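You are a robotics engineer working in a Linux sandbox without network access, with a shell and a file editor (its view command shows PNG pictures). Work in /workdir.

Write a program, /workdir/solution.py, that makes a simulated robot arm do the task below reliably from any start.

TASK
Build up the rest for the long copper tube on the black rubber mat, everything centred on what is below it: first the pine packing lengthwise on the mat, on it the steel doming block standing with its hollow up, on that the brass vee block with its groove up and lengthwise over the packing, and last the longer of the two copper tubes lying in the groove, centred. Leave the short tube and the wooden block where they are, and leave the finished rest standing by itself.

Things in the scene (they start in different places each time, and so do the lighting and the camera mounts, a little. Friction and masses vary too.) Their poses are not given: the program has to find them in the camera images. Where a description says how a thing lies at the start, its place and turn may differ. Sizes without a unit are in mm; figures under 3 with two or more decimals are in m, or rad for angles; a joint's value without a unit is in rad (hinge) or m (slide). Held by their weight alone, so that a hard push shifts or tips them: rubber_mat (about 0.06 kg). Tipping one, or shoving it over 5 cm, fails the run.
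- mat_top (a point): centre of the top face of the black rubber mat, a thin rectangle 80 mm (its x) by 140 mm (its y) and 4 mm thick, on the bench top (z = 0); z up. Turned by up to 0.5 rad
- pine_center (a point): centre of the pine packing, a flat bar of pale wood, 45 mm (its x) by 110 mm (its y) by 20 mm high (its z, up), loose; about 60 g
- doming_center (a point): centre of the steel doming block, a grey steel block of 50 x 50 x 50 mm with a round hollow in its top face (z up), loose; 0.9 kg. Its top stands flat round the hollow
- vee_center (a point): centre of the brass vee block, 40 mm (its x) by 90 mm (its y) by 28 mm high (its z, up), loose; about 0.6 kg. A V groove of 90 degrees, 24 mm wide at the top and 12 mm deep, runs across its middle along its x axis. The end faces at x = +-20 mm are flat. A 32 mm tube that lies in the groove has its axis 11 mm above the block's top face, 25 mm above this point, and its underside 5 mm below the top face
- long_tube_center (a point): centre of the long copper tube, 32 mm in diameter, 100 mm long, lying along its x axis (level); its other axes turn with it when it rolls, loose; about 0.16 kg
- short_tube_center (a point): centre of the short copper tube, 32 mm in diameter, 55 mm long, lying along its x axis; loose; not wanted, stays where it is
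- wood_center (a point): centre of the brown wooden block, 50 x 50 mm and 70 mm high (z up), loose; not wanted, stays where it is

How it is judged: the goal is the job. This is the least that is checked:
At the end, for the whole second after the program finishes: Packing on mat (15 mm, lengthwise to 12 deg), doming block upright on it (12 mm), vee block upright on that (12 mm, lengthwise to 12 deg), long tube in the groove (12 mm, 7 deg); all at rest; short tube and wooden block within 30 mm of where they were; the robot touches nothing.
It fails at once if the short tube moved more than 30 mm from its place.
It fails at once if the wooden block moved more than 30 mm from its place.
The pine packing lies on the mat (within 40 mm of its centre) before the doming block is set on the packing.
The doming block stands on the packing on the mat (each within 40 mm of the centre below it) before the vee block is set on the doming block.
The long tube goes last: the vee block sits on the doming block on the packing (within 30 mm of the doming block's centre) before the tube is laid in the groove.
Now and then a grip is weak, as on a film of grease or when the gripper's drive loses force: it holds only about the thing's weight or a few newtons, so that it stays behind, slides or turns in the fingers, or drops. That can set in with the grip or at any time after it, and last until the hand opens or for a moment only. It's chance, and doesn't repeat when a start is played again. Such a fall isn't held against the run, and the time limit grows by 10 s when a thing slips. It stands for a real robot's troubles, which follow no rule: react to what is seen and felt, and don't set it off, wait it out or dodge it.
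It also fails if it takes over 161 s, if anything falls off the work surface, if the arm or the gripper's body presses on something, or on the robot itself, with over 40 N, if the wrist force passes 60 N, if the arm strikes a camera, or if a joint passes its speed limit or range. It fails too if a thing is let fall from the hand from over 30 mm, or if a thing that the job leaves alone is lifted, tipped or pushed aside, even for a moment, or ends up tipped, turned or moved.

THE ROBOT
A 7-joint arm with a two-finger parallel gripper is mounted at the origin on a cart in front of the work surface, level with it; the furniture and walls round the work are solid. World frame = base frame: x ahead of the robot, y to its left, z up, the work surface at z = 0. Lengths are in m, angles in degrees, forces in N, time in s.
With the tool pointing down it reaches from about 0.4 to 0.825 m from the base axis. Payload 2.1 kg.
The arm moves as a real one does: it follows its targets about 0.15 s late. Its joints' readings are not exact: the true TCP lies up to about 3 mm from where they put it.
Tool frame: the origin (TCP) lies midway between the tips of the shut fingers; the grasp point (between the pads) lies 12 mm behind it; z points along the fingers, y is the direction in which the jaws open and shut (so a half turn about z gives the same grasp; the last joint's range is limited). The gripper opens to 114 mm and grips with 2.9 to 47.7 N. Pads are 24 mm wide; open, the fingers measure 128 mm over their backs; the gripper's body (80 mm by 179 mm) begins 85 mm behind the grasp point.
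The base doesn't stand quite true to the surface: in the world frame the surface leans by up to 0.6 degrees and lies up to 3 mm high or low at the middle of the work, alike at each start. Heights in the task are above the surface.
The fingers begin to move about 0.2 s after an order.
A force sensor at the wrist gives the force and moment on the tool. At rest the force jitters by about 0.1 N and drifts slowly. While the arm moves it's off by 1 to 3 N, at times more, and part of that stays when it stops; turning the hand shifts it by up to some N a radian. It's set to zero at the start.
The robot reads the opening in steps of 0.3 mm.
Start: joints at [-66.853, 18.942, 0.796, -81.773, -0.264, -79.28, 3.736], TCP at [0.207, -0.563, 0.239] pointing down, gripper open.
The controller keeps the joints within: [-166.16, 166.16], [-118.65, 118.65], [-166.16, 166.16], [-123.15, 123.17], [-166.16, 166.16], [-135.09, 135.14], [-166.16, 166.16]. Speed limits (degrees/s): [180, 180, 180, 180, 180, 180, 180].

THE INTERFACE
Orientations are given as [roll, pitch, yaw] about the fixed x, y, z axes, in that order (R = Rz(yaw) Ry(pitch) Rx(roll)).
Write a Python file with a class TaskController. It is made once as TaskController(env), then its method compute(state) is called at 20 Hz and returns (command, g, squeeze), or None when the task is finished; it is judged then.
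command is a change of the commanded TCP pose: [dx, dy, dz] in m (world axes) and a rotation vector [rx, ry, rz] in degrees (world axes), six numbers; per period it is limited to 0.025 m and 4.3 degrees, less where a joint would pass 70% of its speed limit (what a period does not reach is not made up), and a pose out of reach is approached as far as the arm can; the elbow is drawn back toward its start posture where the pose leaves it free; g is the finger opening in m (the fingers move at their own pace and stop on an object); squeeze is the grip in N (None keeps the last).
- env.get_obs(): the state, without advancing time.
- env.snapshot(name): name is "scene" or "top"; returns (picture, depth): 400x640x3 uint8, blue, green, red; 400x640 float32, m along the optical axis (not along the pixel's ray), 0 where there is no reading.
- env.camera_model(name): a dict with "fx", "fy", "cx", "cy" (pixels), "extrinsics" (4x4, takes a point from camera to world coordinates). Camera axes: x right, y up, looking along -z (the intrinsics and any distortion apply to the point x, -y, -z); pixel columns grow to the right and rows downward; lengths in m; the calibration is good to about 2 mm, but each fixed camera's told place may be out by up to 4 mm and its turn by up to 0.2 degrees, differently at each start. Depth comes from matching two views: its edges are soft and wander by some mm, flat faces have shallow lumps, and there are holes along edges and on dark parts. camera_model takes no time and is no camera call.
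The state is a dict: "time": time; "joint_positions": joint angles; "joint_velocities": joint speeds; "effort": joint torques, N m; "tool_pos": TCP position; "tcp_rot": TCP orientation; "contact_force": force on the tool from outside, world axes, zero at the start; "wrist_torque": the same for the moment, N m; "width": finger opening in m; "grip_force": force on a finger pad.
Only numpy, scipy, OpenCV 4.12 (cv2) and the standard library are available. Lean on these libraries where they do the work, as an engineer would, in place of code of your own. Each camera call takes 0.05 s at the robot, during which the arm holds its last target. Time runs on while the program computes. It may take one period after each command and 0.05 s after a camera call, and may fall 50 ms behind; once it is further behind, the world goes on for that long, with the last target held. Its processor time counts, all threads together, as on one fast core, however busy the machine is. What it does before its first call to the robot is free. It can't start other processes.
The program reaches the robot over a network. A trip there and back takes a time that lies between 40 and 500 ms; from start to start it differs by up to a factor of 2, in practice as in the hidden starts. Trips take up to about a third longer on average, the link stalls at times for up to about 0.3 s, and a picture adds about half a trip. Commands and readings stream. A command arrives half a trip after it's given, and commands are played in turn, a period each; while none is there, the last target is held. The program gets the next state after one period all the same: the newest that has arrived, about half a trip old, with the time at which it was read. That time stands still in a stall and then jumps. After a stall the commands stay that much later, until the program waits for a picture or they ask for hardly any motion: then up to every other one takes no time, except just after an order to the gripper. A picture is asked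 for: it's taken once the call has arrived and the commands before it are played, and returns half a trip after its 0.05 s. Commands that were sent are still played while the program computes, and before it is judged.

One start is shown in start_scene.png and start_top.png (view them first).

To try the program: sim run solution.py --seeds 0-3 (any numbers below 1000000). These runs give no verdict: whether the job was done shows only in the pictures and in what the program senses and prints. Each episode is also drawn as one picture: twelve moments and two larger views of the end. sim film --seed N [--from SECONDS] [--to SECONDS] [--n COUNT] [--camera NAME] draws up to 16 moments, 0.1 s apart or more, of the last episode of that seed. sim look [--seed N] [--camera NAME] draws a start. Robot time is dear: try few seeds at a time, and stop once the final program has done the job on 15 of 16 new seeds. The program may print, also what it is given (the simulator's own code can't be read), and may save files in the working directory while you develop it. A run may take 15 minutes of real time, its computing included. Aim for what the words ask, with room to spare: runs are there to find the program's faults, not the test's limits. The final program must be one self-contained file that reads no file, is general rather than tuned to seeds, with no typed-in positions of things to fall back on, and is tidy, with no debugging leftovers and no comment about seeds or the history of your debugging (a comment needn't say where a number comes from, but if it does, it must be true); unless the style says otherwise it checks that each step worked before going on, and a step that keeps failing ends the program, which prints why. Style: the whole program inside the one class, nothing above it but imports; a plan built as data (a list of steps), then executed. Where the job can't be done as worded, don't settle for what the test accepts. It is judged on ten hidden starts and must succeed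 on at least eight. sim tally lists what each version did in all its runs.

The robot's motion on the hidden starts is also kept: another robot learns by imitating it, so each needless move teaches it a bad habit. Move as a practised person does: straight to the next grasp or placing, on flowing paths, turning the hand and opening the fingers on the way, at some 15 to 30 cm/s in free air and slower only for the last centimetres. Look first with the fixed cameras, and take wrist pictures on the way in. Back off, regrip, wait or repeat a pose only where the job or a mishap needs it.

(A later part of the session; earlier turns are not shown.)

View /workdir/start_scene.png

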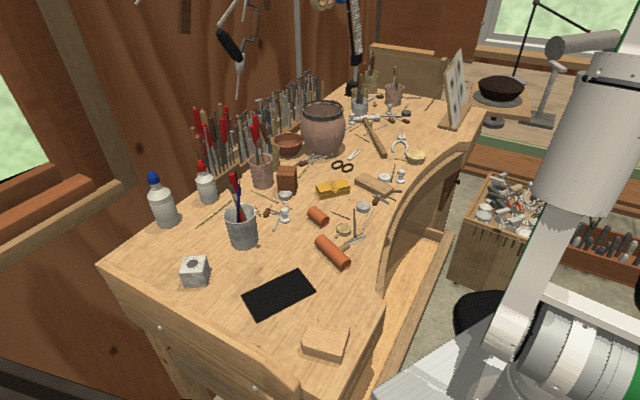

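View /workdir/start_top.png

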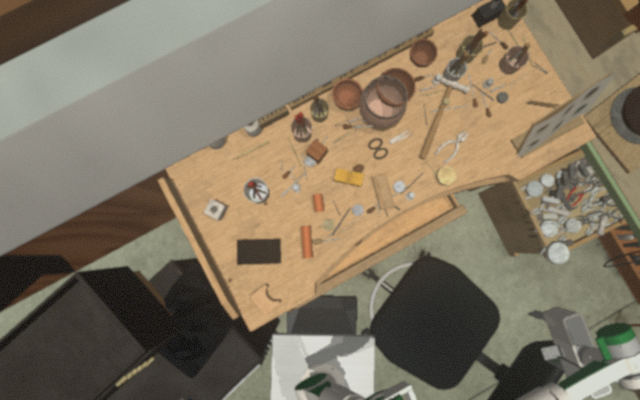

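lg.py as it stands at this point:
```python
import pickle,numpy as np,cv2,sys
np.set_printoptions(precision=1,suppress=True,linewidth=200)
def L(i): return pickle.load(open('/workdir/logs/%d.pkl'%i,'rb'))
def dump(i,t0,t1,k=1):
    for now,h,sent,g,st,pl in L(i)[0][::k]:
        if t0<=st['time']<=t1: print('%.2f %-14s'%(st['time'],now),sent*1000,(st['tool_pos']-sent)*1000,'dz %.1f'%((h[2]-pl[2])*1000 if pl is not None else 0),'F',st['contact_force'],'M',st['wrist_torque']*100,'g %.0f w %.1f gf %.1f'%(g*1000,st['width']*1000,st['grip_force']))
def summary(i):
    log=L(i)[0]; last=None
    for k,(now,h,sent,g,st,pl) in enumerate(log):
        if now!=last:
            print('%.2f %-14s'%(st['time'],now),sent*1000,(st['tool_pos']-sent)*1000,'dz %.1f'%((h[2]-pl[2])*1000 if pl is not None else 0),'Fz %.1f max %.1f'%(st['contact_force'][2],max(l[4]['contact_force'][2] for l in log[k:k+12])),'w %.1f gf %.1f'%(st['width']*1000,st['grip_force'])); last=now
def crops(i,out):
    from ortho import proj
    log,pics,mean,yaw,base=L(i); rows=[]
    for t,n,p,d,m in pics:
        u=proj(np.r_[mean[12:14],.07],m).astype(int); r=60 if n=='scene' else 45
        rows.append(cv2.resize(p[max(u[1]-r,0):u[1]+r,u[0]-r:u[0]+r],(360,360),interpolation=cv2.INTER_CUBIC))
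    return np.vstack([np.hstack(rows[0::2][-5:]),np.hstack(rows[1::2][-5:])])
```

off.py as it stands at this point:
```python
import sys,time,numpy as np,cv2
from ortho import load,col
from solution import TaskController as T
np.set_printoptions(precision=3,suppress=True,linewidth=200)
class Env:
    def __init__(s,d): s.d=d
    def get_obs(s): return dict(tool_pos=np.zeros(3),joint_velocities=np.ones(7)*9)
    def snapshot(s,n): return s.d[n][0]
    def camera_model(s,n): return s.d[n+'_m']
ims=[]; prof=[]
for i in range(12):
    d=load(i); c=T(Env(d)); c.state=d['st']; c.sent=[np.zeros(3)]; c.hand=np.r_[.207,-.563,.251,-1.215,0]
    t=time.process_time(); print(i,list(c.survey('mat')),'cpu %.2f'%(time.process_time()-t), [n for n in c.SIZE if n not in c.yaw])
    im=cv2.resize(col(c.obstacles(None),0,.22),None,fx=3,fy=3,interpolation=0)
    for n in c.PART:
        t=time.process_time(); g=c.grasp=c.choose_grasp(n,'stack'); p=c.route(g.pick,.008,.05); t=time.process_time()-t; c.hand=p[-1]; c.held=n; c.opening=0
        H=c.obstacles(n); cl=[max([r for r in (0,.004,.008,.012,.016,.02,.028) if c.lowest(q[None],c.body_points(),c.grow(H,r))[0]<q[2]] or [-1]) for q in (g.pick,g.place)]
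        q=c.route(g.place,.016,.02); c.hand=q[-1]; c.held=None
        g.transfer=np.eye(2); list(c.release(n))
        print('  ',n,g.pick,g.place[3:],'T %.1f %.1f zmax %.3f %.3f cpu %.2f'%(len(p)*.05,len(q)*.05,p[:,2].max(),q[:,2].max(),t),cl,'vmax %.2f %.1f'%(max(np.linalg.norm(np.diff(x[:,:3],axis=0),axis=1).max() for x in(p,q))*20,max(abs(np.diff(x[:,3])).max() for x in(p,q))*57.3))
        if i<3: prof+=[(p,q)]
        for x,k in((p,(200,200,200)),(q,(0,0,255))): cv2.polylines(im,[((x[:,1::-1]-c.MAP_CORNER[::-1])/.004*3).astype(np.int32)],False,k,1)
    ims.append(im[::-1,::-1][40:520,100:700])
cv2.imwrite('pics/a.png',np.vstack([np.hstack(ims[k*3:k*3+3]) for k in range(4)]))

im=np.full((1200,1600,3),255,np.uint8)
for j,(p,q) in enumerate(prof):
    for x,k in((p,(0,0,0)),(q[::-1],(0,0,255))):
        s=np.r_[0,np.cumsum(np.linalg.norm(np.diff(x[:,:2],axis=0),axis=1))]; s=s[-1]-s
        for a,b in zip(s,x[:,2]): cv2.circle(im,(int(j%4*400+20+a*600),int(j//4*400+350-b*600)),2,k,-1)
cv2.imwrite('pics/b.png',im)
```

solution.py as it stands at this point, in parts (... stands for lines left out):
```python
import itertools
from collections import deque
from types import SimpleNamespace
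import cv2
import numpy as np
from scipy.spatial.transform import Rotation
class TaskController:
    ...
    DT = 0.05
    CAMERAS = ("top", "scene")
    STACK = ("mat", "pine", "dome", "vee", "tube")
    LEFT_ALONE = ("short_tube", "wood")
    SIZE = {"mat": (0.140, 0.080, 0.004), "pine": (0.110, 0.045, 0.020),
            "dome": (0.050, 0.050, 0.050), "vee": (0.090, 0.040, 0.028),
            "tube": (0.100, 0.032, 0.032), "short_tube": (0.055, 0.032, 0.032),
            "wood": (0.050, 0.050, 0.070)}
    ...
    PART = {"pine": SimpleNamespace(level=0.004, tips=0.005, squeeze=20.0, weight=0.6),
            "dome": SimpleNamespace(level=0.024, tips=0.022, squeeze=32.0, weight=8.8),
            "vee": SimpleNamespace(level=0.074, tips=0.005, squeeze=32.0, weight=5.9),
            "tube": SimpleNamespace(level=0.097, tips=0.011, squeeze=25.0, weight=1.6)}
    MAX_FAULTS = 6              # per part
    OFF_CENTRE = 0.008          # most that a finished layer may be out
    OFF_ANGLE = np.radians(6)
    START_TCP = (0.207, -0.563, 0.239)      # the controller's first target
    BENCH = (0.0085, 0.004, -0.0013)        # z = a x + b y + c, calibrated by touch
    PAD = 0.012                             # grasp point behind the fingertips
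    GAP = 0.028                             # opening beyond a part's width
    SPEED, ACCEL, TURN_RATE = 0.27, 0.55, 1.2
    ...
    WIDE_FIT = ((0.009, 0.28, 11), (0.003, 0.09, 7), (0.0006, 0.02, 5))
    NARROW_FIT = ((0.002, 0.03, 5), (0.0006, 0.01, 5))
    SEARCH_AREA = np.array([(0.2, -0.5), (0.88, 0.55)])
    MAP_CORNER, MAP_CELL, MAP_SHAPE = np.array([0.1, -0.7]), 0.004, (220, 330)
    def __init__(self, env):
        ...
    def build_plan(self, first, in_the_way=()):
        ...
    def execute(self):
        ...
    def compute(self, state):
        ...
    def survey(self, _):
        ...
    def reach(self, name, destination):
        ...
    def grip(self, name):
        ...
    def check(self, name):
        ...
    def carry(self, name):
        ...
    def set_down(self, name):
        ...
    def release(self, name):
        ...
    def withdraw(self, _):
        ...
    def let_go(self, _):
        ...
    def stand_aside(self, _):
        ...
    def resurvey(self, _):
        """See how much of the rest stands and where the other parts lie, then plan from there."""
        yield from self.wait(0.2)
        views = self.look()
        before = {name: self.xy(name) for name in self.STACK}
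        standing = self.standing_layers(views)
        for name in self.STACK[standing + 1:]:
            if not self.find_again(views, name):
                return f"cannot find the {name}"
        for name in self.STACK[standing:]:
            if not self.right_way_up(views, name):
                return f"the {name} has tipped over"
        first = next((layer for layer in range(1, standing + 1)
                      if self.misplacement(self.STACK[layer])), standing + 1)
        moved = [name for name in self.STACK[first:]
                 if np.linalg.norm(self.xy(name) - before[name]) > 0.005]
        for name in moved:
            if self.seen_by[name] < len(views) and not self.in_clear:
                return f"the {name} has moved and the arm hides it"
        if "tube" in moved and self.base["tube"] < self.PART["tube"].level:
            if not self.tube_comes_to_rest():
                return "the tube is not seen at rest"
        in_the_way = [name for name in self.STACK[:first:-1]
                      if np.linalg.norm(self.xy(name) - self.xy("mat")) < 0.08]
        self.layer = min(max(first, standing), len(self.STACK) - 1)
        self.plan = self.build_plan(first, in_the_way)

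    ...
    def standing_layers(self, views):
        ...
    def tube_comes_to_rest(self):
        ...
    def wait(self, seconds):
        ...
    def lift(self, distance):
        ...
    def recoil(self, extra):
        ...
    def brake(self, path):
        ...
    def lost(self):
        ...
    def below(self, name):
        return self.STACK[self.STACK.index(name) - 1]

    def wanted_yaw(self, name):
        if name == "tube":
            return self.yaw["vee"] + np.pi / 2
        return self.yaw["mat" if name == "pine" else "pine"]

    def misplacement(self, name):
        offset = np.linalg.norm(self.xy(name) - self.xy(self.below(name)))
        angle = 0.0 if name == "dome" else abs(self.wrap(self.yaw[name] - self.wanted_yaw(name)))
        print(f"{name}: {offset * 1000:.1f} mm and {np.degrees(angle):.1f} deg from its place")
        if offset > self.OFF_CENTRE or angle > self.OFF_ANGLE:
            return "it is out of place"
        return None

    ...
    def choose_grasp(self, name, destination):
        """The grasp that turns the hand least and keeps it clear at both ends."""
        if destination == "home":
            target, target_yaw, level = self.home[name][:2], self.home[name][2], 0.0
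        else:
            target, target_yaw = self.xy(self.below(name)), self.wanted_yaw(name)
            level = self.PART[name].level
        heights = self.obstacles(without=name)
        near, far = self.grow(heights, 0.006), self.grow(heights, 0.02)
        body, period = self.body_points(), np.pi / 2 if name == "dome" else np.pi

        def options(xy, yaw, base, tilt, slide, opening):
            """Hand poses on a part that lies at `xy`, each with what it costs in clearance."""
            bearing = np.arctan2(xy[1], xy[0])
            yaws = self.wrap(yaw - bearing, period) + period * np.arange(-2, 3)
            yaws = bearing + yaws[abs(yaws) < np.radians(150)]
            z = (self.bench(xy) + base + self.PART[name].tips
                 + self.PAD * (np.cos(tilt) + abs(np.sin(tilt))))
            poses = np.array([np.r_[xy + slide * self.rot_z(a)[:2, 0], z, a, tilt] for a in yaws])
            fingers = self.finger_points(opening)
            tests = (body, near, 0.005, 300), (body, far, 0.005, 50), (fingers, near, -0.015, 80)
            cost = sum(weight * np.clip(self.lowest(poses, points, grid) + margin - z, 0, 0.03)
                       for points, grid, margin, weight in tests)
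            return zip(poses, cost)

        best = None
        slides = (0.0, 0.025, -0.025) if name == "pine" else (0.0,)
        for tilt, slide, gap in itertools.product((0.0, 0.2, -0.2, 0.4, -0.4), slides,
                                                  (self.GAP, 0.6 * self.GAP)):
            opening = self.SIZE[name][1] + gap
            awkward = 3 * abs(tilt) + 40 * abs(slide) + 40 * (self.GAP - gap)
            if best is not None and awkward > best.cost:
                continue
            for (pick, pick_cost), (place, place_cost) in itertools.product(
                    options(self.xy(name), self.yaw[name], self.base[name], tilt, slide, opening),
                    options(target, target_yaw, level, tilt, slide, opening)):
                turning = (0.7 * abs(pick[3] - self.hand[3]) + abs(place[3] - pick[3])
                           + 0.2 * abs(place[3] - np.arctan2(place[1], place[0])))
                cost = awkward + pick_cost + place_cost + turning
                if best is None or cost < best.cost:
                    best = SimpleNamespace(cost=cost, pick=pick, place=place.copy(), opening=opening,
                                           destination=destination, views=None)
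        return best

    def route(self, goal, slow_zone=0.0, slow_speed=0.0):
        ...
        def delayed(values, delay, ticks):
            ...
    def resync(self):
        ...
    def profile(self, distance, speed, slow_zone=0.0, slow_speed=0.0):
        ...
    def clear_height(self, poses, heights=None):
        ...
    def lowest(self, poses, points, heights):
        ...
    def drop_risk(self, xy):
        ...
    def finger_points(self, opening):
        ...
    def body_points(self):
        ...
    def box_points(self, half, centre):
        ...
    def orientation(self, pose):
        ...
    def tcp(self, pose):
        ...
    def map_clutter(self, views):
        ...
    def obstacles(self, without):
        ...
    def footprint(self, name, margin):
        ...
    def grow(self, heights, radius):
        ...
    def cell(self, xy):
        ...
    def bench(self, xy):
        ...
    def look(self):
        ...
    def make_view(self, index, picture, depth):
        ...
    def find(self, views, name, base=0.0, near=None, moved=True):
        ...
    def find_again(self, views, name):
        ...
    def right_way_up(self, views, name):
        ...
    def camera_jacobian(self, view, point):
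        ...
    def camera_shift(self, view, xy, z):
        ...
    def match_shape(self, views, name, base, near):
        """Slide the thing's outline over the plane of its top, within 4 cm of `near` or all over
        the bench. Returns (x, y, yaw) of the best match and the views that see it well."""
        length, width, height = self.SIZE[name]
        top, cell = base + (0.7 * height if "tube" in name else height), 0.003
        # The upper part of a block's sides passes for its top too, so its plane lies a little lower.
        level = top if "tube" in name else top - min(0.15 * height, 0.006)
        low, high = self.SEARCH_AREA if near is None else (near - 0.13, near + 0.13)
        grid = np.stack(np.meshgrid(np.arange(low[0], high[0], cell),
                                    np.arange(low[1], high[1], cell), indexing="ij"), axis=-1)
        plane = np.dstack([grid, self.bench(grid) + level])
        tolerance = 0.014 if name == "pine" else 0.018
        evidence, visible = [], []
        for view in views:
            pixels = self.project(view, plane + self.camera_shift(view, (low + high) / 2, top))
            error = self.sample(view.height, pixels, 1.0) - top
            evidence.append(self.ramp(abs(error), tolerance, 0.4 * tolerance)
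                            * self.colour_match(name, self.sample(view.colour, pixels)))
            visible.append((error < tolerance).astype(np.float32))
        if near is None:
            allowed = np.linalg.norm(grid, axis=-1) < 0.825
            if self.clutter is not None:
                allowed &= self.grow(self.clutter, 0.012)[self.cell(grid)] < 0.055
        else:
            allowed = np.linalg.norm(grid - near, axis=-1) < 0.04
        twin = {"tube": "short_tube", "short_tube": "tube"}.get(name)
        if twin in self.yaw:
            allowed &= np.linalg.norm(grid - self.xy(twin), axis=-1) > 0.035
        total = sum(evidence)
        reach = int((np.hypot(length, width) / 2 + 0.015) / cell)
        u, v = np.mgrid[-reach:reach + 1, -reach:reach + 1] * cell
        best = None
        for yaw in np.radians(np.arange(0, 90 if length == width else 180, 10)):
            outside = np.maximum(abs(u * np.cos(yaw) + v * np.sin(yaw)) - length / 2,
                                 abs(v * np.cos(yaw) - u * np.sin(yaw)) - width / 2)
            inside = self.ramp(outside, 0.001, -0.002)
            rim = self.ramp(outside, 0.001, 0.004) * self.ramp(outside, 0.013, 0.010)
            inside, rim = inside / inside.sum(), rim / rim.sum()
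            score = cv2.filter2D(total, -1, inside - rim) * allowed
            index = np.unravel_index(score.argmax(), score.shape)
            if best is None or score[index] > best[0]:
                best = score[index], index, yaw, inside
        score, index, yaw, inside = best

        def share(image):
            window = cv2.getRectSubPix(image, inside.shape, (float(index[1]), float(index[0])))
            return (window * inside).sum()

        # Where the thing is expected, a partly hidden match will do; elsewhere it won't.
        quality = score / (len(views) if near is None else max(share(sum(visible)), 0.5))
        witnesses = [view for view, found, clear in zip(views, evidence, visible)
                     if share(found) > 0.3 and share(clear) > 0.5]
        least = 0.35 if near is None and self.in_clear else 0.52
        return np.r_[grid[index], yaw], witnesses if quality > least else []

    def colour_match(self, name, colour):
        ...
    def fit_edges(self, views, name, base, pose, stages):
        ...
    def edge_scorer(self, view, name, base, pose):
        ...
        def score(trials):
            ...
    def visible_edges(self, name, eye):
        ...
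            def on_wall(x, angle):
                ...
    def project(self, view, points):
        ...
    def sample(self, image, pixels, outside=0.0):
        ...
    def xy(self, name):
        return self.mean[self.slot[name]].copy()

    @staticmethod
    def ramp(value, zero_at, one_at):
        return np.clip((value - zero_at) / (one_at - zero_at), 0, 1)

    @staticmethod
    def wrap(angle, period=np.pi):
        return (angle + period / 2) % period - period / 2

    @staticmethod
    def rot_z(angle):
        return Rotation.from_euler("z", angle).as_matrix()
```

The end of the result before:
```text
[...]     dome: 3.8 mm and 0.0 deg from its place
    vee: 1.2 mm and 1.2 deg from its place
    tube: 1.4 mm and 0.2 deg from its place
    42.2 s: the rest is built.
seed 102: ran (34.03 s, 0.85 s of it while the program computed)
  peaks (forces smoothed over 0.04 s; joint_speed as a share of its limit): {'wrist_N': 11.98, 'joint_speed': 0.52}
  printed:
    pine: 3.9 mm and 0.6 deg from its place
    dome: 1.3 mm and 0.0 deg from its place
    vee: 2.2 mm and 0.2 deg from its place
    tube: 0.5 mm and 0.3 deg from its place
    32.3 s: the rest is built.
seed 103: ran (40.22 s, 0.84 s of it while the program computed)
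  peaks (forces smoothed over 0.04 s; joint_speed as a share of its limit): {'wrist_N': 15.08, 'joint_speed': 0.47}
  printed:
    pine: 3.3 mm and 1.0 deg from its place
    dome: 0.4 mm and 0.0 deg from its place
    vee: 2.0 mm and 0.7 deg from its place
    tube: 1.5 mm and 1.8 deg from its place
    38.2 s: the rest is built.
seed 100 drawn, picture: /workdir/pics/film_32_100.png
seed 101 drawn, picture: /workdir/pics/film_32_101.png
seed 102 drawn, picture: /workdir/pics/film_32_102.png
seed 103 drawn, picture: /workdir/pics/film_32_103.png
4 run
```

```bash
cd /workdir; python3 - <<'E'
s=open('solution.py').read()
def rep(a,b):
    global s
    assert s.count(a)==1,a
    s=s.replace(a,b)
rep('''        for name in self.STACK[standing:]:
            if not self.right_way_up(views, name):
                return f"the {name} has tipped over"
''','')
rep('''        if "tube" in moved and''','''        for name in self.STACK[standing:]:
            shifted = np.linalg.norm(self.xy(name) - before[name]) > 0.005
            if (shifted or self.in_clear) and not self.right_way_up(views, name):
                return f"the {name} has tipped over"
        if "tube" in moved and''')
# one notion of "moved"
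a=s.index('        moved = [name for name in self.STACK[first:]'); b=s.index('            if not self.tube_comes_to_rest')
s=s[:a]+'''        moved = {name for name in self.STACK if np.linalg.norm(self.xy(name) - before[name]) > 0.005}
        for name in self.STACK[first:]:
            if name in moved and self.seen_by[name] < len(views) and not self.in_clear:
                return f"the {name} has moved and the arm hides it"
        for name in self.STACK[standing:]:
            if (name in moved or self.in_clear) and not self.right_way_up(views, name):
                return f"the {name} has tipped over"
        if "tube" in moved and standing < self.STACK.index("tube"):
'''+s[b:]
rep('''        angle = 0.0 if name == "dome" else abs(self.wrap(self.yaw[name] - self.wanted_yaw(name)))
        print(f"{name}: {offset * 1000:.1f} mm and {np.degrees(angle):.1f} deg from its place")
        if offset > self.OFF_CENTRE or angle > self.OFF_ANGLE:''','''        angle = abs(self.wrap(self.yaw[name] - self.wanted_yaw(name), self.symmetry(name)))
        print(f"{name}: {offset * 1000:.1f} mm and {np.degrees(angle):.1f} deg from its place")
        if offset > self.OFF_CENTRE or (angle > self.OFF_ANGLE and name != "dome"):''')
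rep('''    def misplacement(self''','''    def symmetry(self, name):
        """The least turn after which a thing looks the same."""
        length, width, _ = self.SIZE[name]
        return np.pi / 2 if length == width else np.pi

    def misplacement(self''')
rep('np.pi / 2 if name == "dome" else np.pi','self.symmetry(name)')
rep('np.radians(np.arange(0, 90 if length == width else 180, 10))','np.arange(0, self.symmetry(name) - 0.01, np.radians(10))')
rep("def wrap(angle, period=np.pi)","def wrap(angle, period)")
open('solution.py','w').write(s)
E
cat solution.py tail.py > dev.py; sim run dev.py --seeds 103; python3 -c "
from lg import *
import os
i=len(os.listdir('logs'))-1; summary(i)
log=L(i)[0]; z=np.array([l[2] for l in log]); im=np.full((700,1600,3),255,np.uint8)
v=np.linalg.norm(np.diff(z,axis=0),axis=1)*20
for k,l in enumerate(log[1:]):
    x=int(l[4]['time']*40); cv2.circle(im,(x,int(340-z[k,2]*1200)),1,(0,0,0),-1); cv2.circle(im,(x,int(690-v[k]*1000)),1,(0,0,255),-1)
cv2.imwrite('pics/a.png',im)"
```

View /workdir/pics/a.png

View /workdir/pics/film_32_103.png

```text
seed 103: ran (39.83 s, 0.92 s of it while the program computed)
  peaks (forces smoothed over 0.04 s; joint_speed as a share of its limit): {'wrist_N': 25.68, 'joint_speed': 0.47}
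  printed:
    log 14
    pine: 4.0 mm and 0.3 deg from its place
    dome: 0.1 mm and 1.3 deg from its place
    vee: 2.7 mm and 1.3 deg from its place
    tube: 1.5 mm and 2.7 deg from its place
    37.7 s: the rest is built.
seed 103 drawn, picture: /workdir/pics/film_33_103.png
1 run
0.00 reach pine     [ 207. -563.  239.] [ 4.   3.1 -2.6] dz 226.8 Fz 0.0 max 0.6 w 113.7 gf 0.0
5.28 grip pine      [529.7  97.8   8.6] [ 1.3 -3.1  9.3] dz -3.7 Fz -0.4 max 0.2 w 73.1 gf 0.0
5.97 carry pine     [529.7  97.8   8.6] [-0.6  1.3 -0.9] dz -3.7 Fz -0.4 max -0.4 w 45.0 gf 20.0
8.17 set_down pine  [433.  216.1  21.9] [12.2 -8.8 46.8] dz 9.7 Fz 0.1 max 0.2 w 45.0 gf 20.0
9.32 release pine   [433.  216.1  16.6] [ 0.7 -0.4 -1.5] dz 4.3 Fz 24.4 max 25.3 w 45.0 gf 20.1
9.62 reach dome     [433.  216.1  16.6] [ 0.7 -0.4 -1.5] dz -32.7 Fz 7.9 max 7.9 w 45.0 gf 20.0
12.68 grip dome      [ 612.8 -142.2   25.3] [ 2.3  0.3 23.4] dz -23.9 Fz 0.3 max 1.4 w 78.1 gf 0.0
13.65 check pine     [ 612.8 -142.2   25.3] [ 0.9 -0.1 -1. ] dz -23.9 Fz -0.5 max 1.4 w 50.6 gf 31.4
13.69 carry dome     [ 612.8 -142.2   25.3] [ 0.8 -0.1 -1. ] dz -23.9 Fz -0.5 max 1.4 w 50.6 gf 31.4
16.30 set_down dome  [434.1 212.1  69.9] [  0.9 -37.5  15.8] dz 20.6 Fz -8.9 max -7.8 w 50.6 gf 31.4
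18.00 release dome   [434.1 212.1  48.7] [ 0.3  0.  -0.6] dz -0.5 Fz 1.7 max 7.2 w 50.6 gf 31.4
18.15 reach vee      [434.1 212.1  48.7] [ 0.3  0.  -0.7] dz -33.5 Fz 7.2 max 7.2 w 50.6 gf 31.4
22.85 grip vee       [ 654.2 -233.6    8.3] [ 0.2 -0.4  7.1] dz -73.9 Fz -0.3 max 0.3 w 68.1 gf 0.0
23.81 check dome     [ 654.2 -233.6    8.3] [-0.5 -2.7 -0.4] dz -73.9 Fz 0.3 max 0.3 w 40.0 gf 32.0
23.86 carry vee      [ 654.2 -233.6    8.3] [-0.5 -2.7 -0.4] dz -73.9 Fz 0.3 max 0.3 w 40.0 gf 32.0
26.89 set_down vee   [433.7 213.6  99.2] [  1.5 -27.1  22.3] dz 17.0 Fz -5.9 max -5.6 w 39.7 gf 32.0
28.08 release vee    [433.7 213.6  85.7] [ 0.6 -0.1 -0.7] dz 3.5 Fz 5.6 max 14.3 w 39.7 gf 32.0
28.39 reach tube     [433.7 213.6  85.7] [ 0.6 -0.1 -0.7] dz -25.5 Fz 6.3 max 6.3 w 39.7 gf 32.0
31.65 grip tube      [593.2 325.9  16. ] [ 1.4 -0.9  9.6] dz -95.2 Fz 0.0 max 1.2 w 60.1 gf 0.0
32.46 check vee      [593.2 325.9  16. ] [-0.  -1.1 -0.8] dz -95.2 Fz 1.2 max 1.2 w 31.7 gf 25.0
32.51 carry tube     [593.2 325.9  16. ] [-0.  -1.1 -0.8] dz -95.2 Fz 0.9 max 1.0 w 31.7 gf 25.0
34.41 set_down tube  [434.5 215.5 126. ] [ 9.8  5.8 29.4] dz 14.7 Fz -1.9 max -1.6 w 31.7 gf 25.0
36.06 release tube   [434.5 215.5 108.9] [ 1.2 -2.7 -0.5] dz -2.3 Fz 3.6 max 7.5 w 31.7 gf 25.0
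36.34 withdraw tube  [434.5 215.5 108.9] [ 1.2 -2.7 -0.6] dz -2.3 Fz 6.5 max 6.5 w 31.7 gf 25.0
37.66 check tube     [434.5 215.5 218.9] [ 0.5  0.  -8.2] dz 107.7 Fz -0.1 max -0.0 w 60.1 gf 0.0
```

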